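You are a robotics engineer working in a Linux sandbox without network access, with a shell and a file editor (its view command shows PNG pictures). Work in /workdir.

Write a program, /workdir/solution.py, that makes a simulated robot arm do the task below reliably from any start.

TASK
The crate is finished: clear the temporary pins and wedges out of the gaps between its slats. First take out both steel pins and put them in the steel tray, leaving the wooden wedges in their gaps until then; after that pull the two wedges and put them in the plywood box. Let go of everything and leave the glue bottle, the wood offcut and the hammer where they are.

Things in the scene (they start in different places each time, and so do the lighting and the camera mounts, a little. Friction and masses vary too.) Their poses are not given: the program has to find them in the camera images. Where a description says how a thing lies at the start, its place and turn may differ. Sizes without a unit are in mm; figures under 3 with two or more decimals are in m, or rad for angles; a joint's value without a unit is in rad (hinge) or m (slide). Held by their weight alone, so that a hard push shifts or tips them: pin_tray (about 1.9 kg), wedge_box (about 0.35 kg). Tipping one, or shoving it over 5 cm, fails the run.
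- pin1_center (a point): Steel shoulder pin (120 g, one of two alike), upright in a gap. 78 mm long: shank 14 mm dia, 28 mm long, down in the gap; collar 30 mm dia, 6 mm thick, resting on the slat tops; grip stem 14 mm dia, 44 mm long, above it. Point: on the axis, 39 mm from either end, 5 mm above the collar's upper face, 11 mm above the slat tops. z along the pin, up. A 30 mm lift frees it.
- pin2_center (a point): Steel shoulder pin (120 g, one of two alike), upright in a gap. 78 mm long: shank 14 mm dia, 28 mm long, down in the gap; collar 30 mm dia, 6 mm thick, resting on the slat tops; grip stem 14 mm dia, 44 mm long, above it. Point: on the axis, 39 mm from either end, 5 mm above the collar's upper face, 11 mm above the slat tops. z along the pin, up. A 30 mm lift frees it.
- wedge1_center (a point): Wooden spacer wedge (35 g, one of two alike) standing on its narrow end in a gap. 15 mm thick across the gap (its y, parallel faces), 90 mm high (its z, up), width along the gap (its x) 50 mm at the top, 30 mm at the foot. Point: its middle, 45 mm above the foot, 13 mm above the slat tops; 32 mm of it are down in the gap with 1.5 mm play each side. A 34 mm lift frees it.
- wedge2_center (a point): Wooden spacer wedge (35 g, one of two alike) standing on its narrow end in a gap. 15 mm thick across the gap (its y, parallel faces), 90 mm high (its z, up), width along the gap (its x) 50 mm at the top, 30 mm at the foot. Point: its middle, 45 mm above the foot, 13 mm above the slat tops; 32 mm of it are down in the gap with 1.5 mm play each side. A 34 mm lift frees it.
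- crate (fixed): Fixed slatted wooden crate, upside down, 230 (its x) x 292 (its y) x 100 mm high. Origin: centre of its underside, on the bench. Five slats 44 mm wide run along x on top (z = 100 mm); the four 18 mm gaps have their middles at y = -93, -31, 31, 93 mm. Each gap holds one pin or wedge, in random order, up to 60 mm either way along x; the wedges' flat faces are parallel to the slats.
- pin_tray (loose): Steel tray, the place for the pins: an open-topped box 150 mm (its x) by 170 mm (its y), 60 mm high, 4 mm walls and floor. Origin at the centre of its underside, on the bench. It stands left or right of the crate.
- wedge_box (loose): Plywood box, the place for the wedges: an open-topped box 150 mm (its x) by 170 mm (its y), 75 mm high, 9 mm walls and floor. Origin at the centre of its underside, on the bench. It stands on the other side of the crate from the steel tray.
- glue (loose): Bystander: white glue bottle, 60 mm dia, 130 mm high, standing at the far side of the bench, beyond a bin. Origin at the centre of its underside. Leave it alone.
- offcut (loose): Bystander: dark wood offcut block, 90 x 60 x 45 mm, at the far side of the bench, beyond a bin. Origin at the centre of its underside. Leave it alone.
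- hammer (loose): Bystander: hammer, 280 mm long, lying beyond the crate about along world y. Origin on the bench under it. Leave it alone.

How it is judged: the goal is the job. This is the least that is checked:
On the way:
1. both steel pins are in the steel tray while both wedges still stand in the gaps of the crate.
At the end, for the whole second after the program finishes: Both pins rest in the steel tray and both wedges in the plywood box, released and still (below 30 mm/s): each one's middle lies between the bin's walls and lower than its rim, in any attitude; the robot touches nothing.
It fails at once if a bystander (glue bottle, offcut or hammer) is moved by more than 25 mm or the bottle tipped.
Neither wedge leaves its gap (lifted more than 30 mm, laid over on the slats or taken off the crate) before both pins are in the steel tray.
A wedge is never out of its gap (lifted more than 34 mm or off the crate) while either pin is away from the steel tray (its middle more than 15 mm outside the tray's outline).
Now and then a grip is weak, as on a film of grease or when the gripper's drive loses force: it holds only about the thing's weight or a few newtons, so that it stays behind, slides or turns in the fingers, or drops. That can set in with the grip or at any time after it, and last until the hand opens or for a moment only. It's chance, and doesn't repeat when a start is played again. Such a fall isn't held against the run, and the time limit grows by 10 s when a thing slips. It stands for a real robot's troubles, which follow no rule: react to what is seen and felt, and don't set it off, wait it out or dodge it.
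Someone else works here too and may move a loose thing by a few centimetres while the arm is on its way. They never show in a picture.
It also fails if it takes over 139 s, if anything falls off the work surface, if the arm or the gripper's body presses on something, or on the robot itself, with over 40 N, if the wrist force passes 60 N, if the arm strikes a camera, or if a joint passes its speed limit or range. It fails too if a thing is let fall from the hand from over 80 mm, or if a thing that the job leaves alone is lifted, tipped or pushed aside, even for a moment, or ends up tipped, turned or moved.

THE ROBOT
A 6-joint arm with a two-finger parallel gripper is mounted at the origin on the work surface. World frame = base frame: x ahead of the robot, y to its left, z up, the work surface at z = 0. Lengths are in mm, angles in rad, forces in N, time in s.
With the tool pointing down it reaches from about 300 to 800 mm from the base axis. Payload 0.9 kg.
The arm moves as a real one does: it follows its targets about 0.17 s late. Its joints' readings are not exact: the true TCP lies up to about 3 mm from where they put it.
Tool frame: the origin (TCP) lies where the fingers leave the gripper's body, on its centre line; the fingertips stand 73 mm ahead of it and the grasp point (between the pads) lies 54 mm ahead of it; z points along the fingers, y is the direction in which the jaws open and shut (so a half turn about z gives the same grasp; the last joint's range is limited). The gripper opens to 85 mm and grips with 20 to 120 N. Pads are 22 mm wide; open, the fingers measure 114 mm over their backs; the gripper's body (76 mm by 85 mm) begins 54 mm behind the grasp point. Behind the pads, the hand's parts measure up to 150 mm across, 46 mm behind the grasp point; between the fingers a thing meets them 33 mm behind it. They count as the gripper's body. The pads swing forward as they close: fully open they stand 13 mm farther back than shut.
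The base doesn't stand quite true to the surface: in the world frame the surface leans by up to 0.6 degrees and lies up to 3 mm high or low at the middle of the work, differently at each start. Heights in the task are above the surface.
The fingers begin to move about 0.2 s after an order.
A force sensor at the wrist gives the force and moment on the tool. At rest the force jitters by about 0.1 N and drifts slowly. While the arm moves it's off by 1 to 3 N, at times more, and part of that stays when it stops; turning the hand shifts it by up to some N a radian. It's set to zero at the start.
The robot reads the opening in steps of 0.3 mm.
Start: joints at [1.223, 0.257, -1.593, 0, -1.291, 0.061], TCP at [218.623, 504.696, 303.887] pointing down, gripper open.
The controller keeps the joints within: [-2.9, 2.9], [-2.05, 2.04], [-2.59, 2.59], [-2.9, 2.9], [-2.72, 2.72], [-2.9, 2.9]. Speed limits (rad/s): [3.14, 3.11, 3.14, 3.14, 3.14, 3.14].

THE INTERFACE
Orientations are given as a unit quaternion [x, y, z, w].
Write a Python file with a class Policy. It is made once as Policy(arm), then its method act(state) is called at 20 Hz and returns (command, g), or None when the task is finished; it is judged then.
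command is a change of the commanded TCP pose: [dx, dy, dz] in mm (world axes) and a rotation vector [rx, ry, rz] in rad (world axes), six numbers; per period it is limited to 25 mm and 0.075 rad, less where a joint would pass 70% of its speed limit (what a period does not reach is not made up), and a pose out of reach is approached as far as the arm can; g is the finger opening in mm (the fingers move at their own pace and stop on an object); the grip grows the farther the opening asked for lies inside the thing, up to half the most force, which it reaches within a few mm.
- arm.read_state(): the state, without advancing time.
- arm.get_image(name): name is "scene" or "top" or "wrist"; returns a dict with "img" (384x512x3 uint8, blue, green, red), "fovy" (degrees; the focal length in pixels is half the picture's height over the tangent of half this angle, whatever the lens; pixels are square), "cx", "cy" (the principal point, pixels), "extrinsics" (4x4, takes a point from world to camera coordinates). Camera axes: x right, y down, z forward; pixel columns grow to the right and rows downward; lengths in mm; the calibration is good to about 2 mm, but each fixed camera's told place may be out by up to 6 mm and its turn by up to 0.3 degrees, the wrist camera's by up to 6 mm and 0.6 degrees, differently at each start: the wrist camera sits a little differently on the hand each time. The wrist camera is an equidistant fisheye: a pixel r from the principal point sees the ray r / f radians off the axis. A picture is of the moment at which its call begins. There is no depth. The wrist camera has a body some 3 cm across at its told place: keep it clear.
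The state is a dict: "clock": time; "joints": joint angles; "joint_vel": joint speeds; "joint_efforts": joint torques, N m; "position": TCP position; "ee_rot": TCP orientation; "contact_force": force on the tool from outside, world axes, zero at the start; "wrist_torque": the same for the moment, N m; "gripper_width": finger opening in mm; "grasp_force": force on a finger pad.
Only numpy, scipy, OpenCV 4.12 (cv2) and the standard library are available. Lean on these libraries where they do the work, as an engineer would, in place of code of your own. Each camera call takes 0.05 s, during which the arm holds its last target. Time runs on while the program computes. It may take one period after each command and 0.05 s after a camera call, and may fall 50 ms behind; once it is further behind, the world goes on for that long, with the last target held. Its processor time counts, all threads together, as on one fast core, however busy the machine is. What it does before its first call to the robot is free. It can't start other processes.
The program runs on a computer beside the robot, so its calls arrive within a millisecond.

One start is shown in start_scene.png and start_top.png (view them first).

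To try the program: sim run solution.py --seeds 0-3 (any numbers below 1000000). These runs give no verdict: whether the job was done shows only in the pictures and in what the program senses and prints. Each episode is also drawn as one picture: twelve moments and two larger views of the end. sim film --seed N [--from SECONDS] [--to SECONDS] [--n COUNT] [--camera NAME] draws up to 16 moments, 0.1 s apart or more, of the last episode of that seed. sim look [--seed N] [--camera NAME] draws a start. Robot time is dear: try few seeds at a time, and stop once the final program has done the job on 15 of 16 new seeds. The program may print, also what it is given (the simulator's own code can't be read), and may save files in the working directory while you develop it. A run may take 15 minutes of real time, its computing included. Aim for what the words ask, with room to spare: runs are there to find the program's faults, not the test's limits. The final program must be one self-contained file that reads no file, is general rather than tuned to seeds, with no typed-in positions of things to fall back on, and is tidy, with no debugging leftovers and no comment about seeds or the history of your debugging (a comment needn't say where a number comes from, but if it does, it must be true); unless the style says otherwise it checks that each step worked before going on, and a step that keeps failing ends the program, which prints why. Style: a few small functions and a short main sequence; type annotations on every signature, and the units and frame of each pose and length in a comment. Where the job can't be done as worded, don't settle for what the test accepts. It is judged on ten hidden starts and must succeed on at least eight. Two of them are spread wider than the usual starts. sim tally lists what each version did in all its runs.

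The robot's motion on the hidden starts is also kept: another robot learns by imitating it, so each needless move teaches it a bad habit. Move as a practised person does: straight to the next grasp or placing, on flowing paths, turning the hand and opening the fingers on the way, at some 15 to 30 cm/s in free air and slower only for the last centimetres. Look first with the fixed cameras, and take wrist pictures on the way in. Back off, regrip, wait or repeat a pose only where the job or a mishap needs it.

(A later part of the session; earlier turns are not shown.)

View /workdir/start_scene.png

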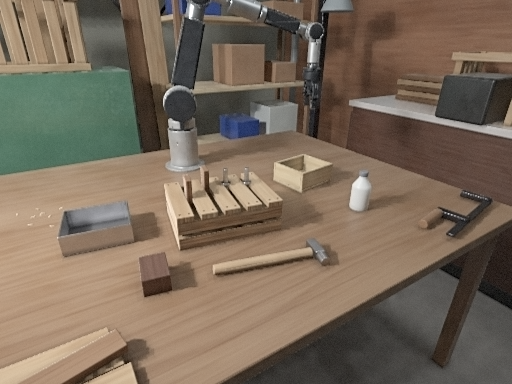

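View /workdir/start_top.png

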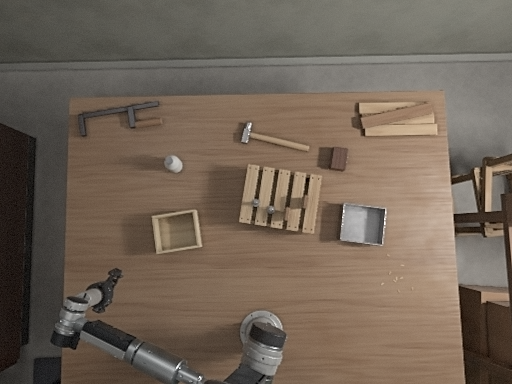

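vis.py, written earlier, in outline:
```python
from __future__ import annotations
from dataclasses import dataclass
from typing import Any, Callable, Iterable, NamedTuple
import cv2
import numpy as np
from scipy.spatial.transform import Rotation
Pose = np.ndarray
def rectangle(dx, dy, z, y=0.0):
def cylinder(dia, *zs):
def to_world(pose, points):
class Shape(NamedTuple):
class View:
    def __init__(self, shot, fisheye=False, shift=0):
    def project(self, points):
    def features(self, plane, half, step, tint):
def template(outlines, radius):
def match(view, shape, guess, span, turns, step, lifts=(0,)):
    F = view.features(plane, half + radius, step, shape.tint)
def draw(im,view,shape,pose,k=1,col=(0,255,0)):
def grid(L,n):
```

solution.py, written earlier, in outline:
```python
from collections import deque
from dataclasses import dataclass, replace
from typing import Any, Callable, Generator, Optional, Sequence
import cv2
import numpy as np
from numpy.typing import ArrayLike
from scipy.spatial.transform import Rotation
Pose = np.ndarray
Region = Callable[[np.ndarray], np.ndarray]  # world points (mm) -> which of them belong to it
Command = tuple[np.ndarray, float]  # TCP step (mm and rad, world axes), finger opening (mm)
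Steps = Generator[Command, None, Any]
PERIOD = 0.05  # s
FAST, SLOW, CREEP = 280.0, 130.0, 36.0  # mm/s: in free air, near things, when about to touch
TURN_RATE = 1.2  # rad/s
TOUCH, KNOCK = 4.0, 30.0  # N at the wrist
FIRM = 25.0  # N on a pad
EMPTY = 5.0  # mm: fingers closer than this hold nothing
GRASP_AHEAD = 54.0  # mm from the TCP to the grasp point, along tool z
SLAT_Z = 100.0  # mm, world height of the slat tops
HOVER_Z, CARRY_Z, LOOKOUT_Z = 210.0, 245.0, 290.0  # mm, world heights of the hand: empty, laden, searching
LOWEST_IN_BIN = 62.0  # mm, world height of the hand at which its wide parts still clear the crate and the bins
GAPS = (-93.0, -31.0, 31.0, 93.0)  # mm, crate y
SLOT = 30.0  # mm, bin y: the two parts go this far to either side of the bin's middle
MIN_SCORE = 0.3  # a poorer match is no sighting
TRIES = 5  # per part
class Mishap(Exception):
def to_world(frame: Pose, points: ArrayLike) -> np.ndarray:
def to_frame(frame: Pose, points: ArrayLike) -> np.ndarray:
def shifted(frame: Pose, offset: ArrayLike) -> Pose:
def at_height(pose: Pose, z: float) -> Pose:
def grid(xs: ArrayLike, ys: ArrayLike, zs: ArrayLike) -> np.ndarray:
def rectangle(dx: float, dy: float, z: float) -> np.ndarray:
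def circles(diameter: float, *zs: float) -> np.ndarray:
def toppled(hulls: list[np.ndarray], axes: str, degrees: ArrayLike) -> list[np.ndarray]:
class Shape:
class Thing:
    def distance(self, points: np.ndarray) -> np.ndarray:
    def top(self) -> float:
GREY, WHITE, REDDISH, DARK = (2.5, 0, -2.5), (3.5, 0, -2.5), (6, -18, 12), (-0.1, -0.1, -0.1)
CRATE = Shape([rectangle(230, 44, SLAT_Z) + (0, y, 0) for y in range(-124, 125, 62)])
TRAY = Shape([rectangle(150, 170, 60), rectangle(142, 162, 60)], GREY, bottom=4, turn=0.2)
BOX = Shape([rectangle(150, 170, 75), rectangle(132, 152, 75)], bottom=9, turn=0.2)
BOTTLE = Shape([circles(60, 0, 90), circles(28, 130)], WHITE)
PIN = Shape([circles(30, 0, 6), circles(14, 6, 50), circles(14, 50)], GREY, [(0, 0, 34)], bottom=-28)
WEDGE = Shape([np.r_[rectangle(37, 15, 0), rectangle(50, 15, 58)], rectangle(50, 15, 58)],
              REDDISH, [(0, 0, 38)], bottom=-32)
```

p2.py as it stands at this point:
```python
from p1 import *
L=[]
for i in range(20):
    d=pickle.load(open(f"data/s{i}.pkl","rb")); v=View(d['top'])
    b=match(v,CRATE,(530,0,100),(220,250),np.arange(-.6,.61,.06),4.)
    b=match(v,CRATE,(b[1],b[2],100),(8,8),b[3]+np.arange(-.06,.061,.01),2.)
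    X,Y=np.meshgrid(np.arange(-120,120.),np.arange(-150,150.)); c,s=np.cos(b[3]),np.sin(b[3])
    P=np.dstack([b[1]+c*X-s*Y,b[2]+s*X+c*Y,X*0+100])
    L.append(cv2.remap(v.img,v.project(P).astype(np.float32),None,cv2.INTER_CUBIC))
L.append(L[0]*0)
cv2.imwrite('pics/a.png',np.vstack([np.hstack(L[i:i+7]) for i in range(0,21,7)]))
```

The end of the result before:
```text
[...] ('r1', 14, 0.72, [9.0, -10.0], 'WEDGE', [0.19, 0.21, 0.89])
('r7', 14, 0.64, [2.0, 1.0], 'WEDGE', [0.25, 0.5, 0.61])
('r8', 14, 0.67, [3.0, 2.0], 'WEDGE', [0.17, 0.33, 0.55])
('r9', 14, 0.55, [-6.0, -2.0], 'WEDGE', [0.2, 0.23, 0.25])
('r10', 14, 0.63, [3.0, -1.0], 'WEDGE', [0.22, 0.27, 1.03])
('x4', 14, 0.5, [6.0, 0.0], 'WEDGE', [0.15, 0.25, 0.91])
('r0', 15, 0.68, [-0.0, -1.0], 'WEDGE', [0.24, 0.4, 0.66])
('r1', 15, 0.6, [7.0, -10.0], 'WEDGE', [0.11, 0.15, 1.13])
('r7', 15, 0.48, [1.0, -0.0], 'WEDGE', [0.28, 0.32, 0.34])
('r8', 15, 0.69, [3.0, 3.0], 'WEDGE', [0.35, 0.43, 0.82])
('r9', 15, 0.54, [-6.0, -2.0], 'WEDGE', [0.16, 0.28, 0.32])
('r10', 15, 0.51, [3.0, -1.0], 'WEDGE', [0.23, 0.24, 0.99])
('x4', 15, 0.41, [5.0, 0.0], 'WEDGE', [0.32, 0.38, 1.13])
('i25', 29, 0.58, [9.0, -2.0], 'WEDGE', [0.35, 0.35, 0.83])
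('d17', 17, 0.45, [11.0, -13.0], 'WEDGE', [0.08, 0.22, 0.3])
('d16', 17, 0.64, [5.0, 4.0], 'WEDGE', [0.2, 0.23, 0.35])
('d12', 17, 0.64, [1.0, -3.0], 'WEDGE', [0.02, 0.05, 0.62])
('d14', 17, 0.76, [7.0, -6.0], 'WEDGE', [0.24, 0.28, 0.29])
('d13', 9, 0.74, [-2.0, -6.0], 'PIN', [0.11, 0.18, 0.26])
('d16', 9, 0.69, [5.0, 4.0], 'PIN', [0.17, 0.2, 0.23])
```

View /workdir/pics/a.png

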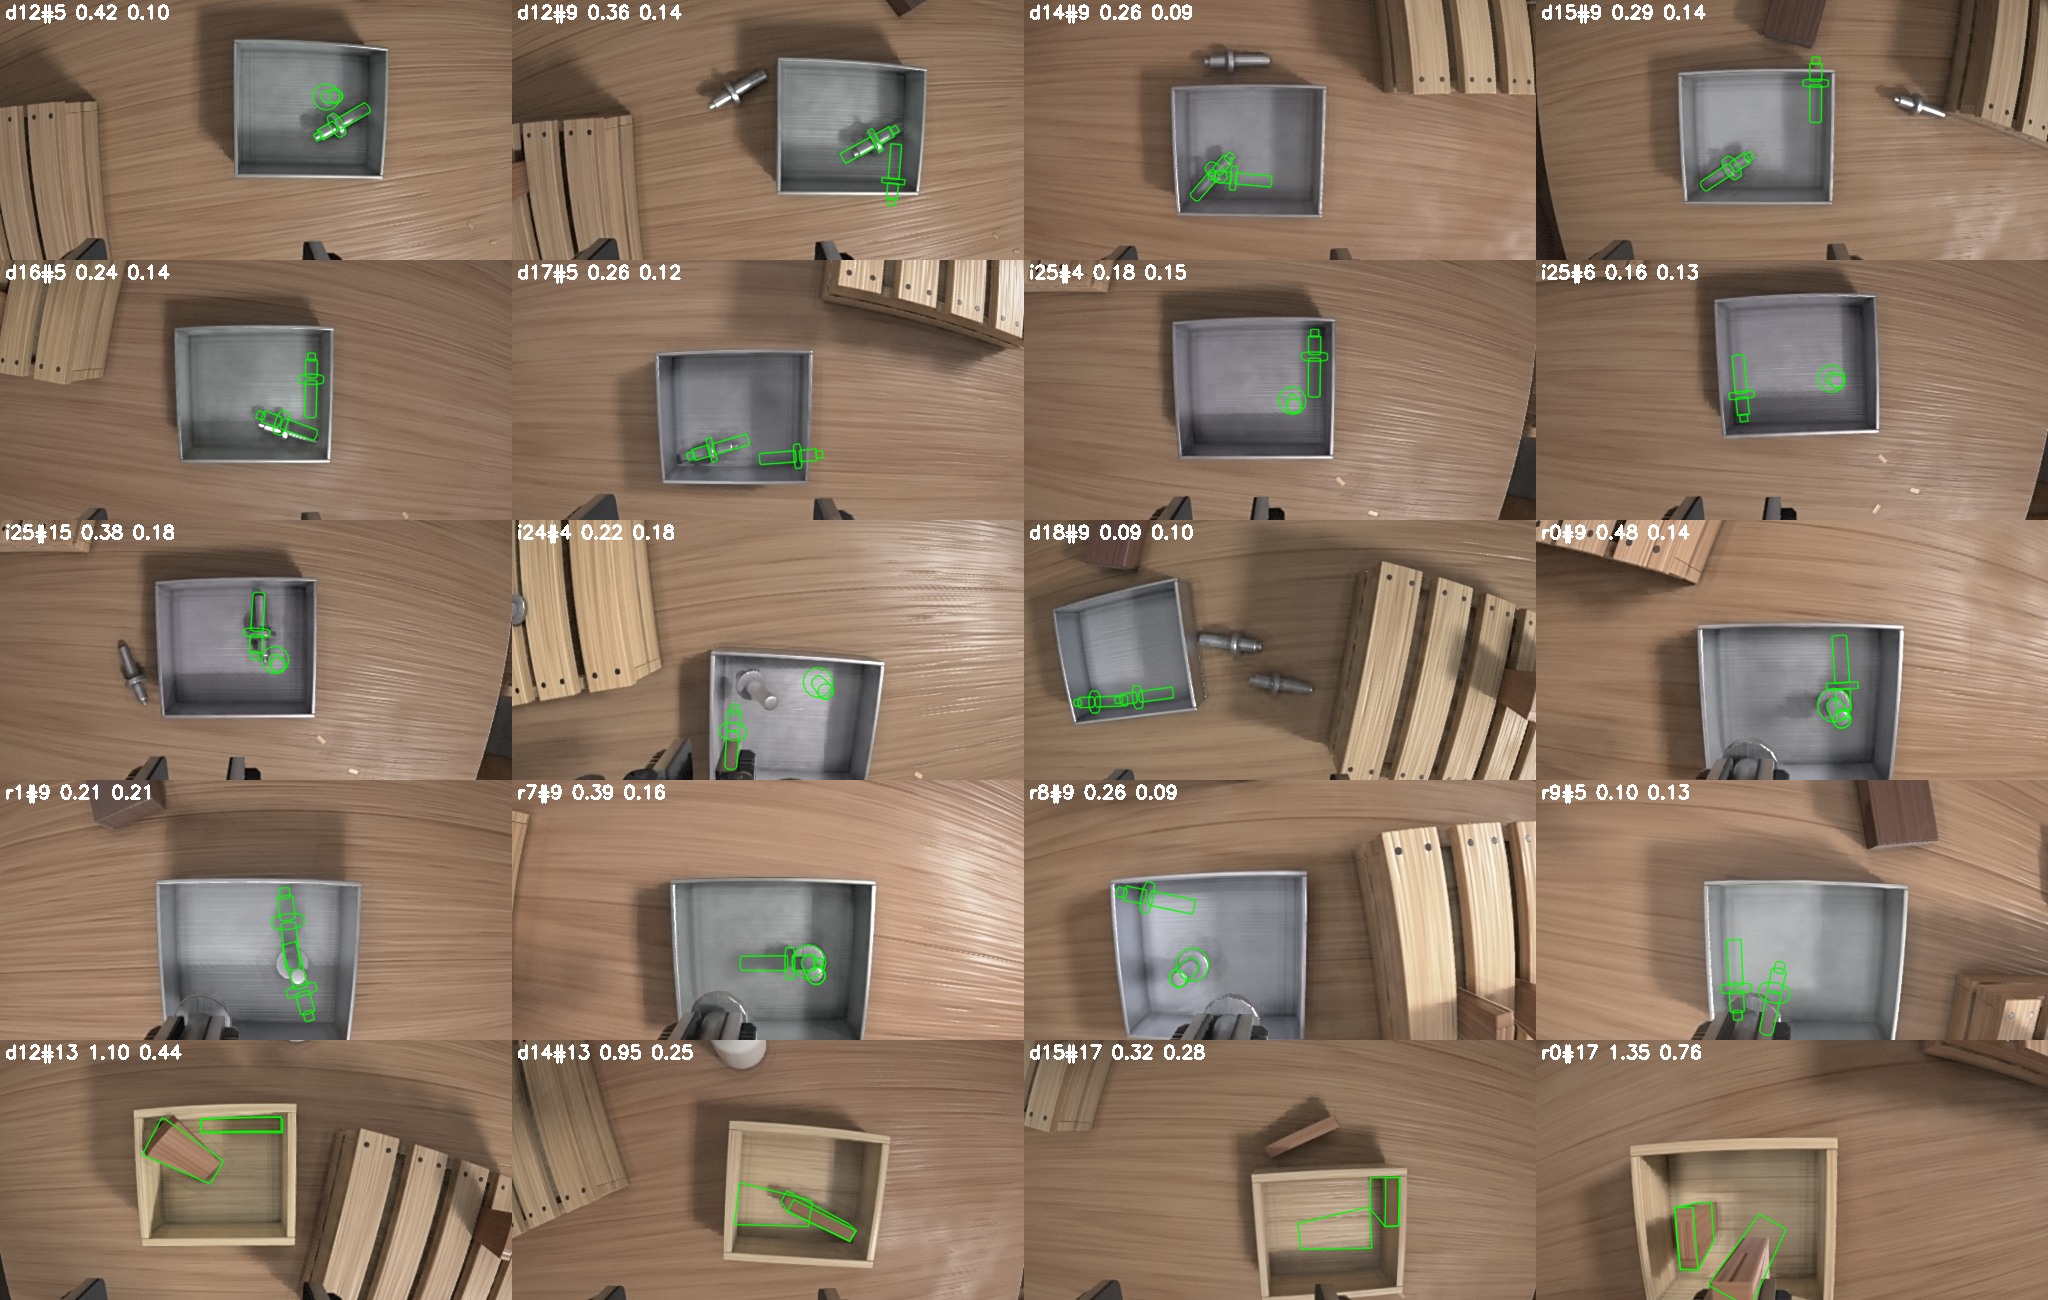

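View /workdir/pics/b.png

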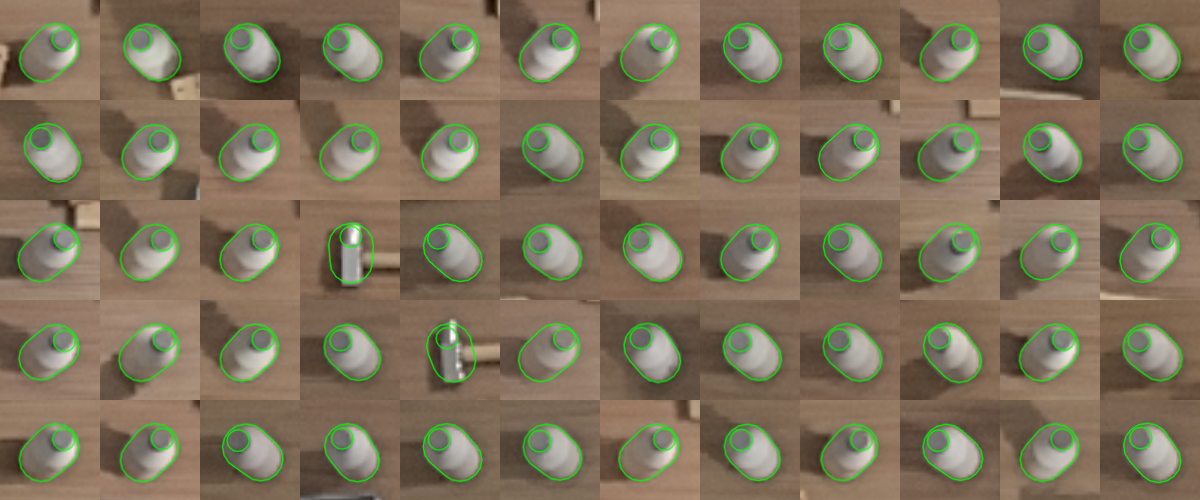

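```bash
cd /workdir; cat > t9.py <<'E'
import solution as S, pickle, numpy as np, cv2,glob
from dataclasses import replace
from vis import draw,grid
np.set_printoptions(suppress=True,precision=2,linewidth=200)
C=[]
for f in sorted(glob.glob('data/[rdi][0-9]*.pkl')):
    d=pickle.load(open(f,'rb'))
    for i,name,sc,p,g,t in d['finds']:
        if name=='WEDGE' and sum(x[0]==i for x in d['finds'])==1 and not ('d13' in f and i>13): C.append((f[5:-4],i,S.View(d['shots'][i][1],True,d['corr']),p))
for tint in [(6,-18,12),(6,-18,12.3),(9,-27,18),(9,-27,18.5),(9,-24,15),(6,-21,15),(12,-36,24.5)]:
    sh=replace(S.WEDGE,tint=tint); R=[]
    for f,i,v,p in C:
        cell=1 if i%2 else 1.5
        a=S.locate(v,sh,p,(6,6),cell); b=S.locate(v,sh,p,(70,24),cell,0,lambda q:np.linalg.norm(q[:,:2]-p[:2],axis=1)>35); R.append((a.score,b.score,a.score-b.score))
    R=np.array(R); o=np.argsort(R[:,2])[:8]; print(tint,len(R),R.min(0),R.max(0),[(C[k][0],C[k][1],round(float(R[k,2]),2)) for k in o])
    if tint==(6,-18,12):
        L=[]
        for k in o[:6]:
            v=C[k][2]; g=np.log(v.image+np.float32(60)); L+=[v.image,cv2.cvtColor(np.clip(48+100*(g@np.float32(tint)),0,255).astype(np.uint8),cv2.COLOR_GRAY2BGR)]
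        cv2.imwrite('pics/a.png',grid(L,4))
E
python3 t9.py
```

View /workdir/pics/a.png

```text
(6, -18, 12) 78 [0.57 0.24 0.15] [1.42 0.68 0.96] [('r9', 11, 0.15), ('i26', 16, 0.26), ('r8', 10, 0.26), ('r9', 10, 0.27), ('i26', 17, 0.33), ('i26', 23, 0.33), ('d11', 15, 0.35), ('i25', 27, 0.36)]
(6, -18, 12.3) 78 [0.59 0.23 0.13] [1.44 0.68 0.93] [('r9', 11, 0.13), ('r8', 10, 0.23), ('r9', 10, 0.24), ('i26', 16, 0.24), ('i26', 23, 0.26), ('d11', 15, 0.33), ('i25', 27, 0.33), ('d18', 10, 0.38)]
(9, -27, 18) 78 [0.75 0.22 0.24] [1.81 0.72 1.36] [('r9', 11, 0.24), ('r8', 10, 0.38), ('i26', 16, 0.41), ('r9', 15, 0.49), ('i26', 23, 0.5), ('d11', 11, 0.5), ('d11', 15, 0.52), ('i26', 17, 0.52)]
(9, -27, 18.5) 78 [0.79 0.28 0.2 ] [1.85 0.77 1.34] [('r9', 11, 0.2), ('r9', 10, 0.32), ('r8', 10, 0.33), ('i26', 23, 0.36), ('i26', 16, 0.38), ('i25', 27, 0.45), ('r9', 15, 0.47), ('d11', 15, 0.48)]
(9, -24, 15) 78 [0.66 0.21 0.21] [1.62 0.74 1.22] [('r9', 11, 0.21), ('i26', 16, 0.29), ('r8', 10, 0.31), ('r9', 10, 0.32), ('i26', 17, 0.37), ('i26', 23, 0.4), ('d11', 15, 0.43), ('i25', 27, 0.45)]
(6, -21, 15) 78 [0.68 0.25 0.19] [1.61 0.67 1.19] [('r9', 11, 0.19), ('i26', 16, 0.31), ('r9', 10, 0.32), ('r8', 10, 0.33), ('r9', 15, 0.42), ('i26', 23, 0.43), ('d11', 15, 0.43), ('i25', 27, 0.43)]
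(12, -36, 24.5) 78 [0.94 0.29 0.29] [2.25 0.9  1.84] [('r9', 11, 0.29), ('r8', 10, 0.45), ('i26', 16, 0.52), ('i26', 23, 0.55), ('r9', 15, 0.57), ('i25', 27, 0.58), ('d11', 15, 0.64), ('r9', 10, 0.64)]
```

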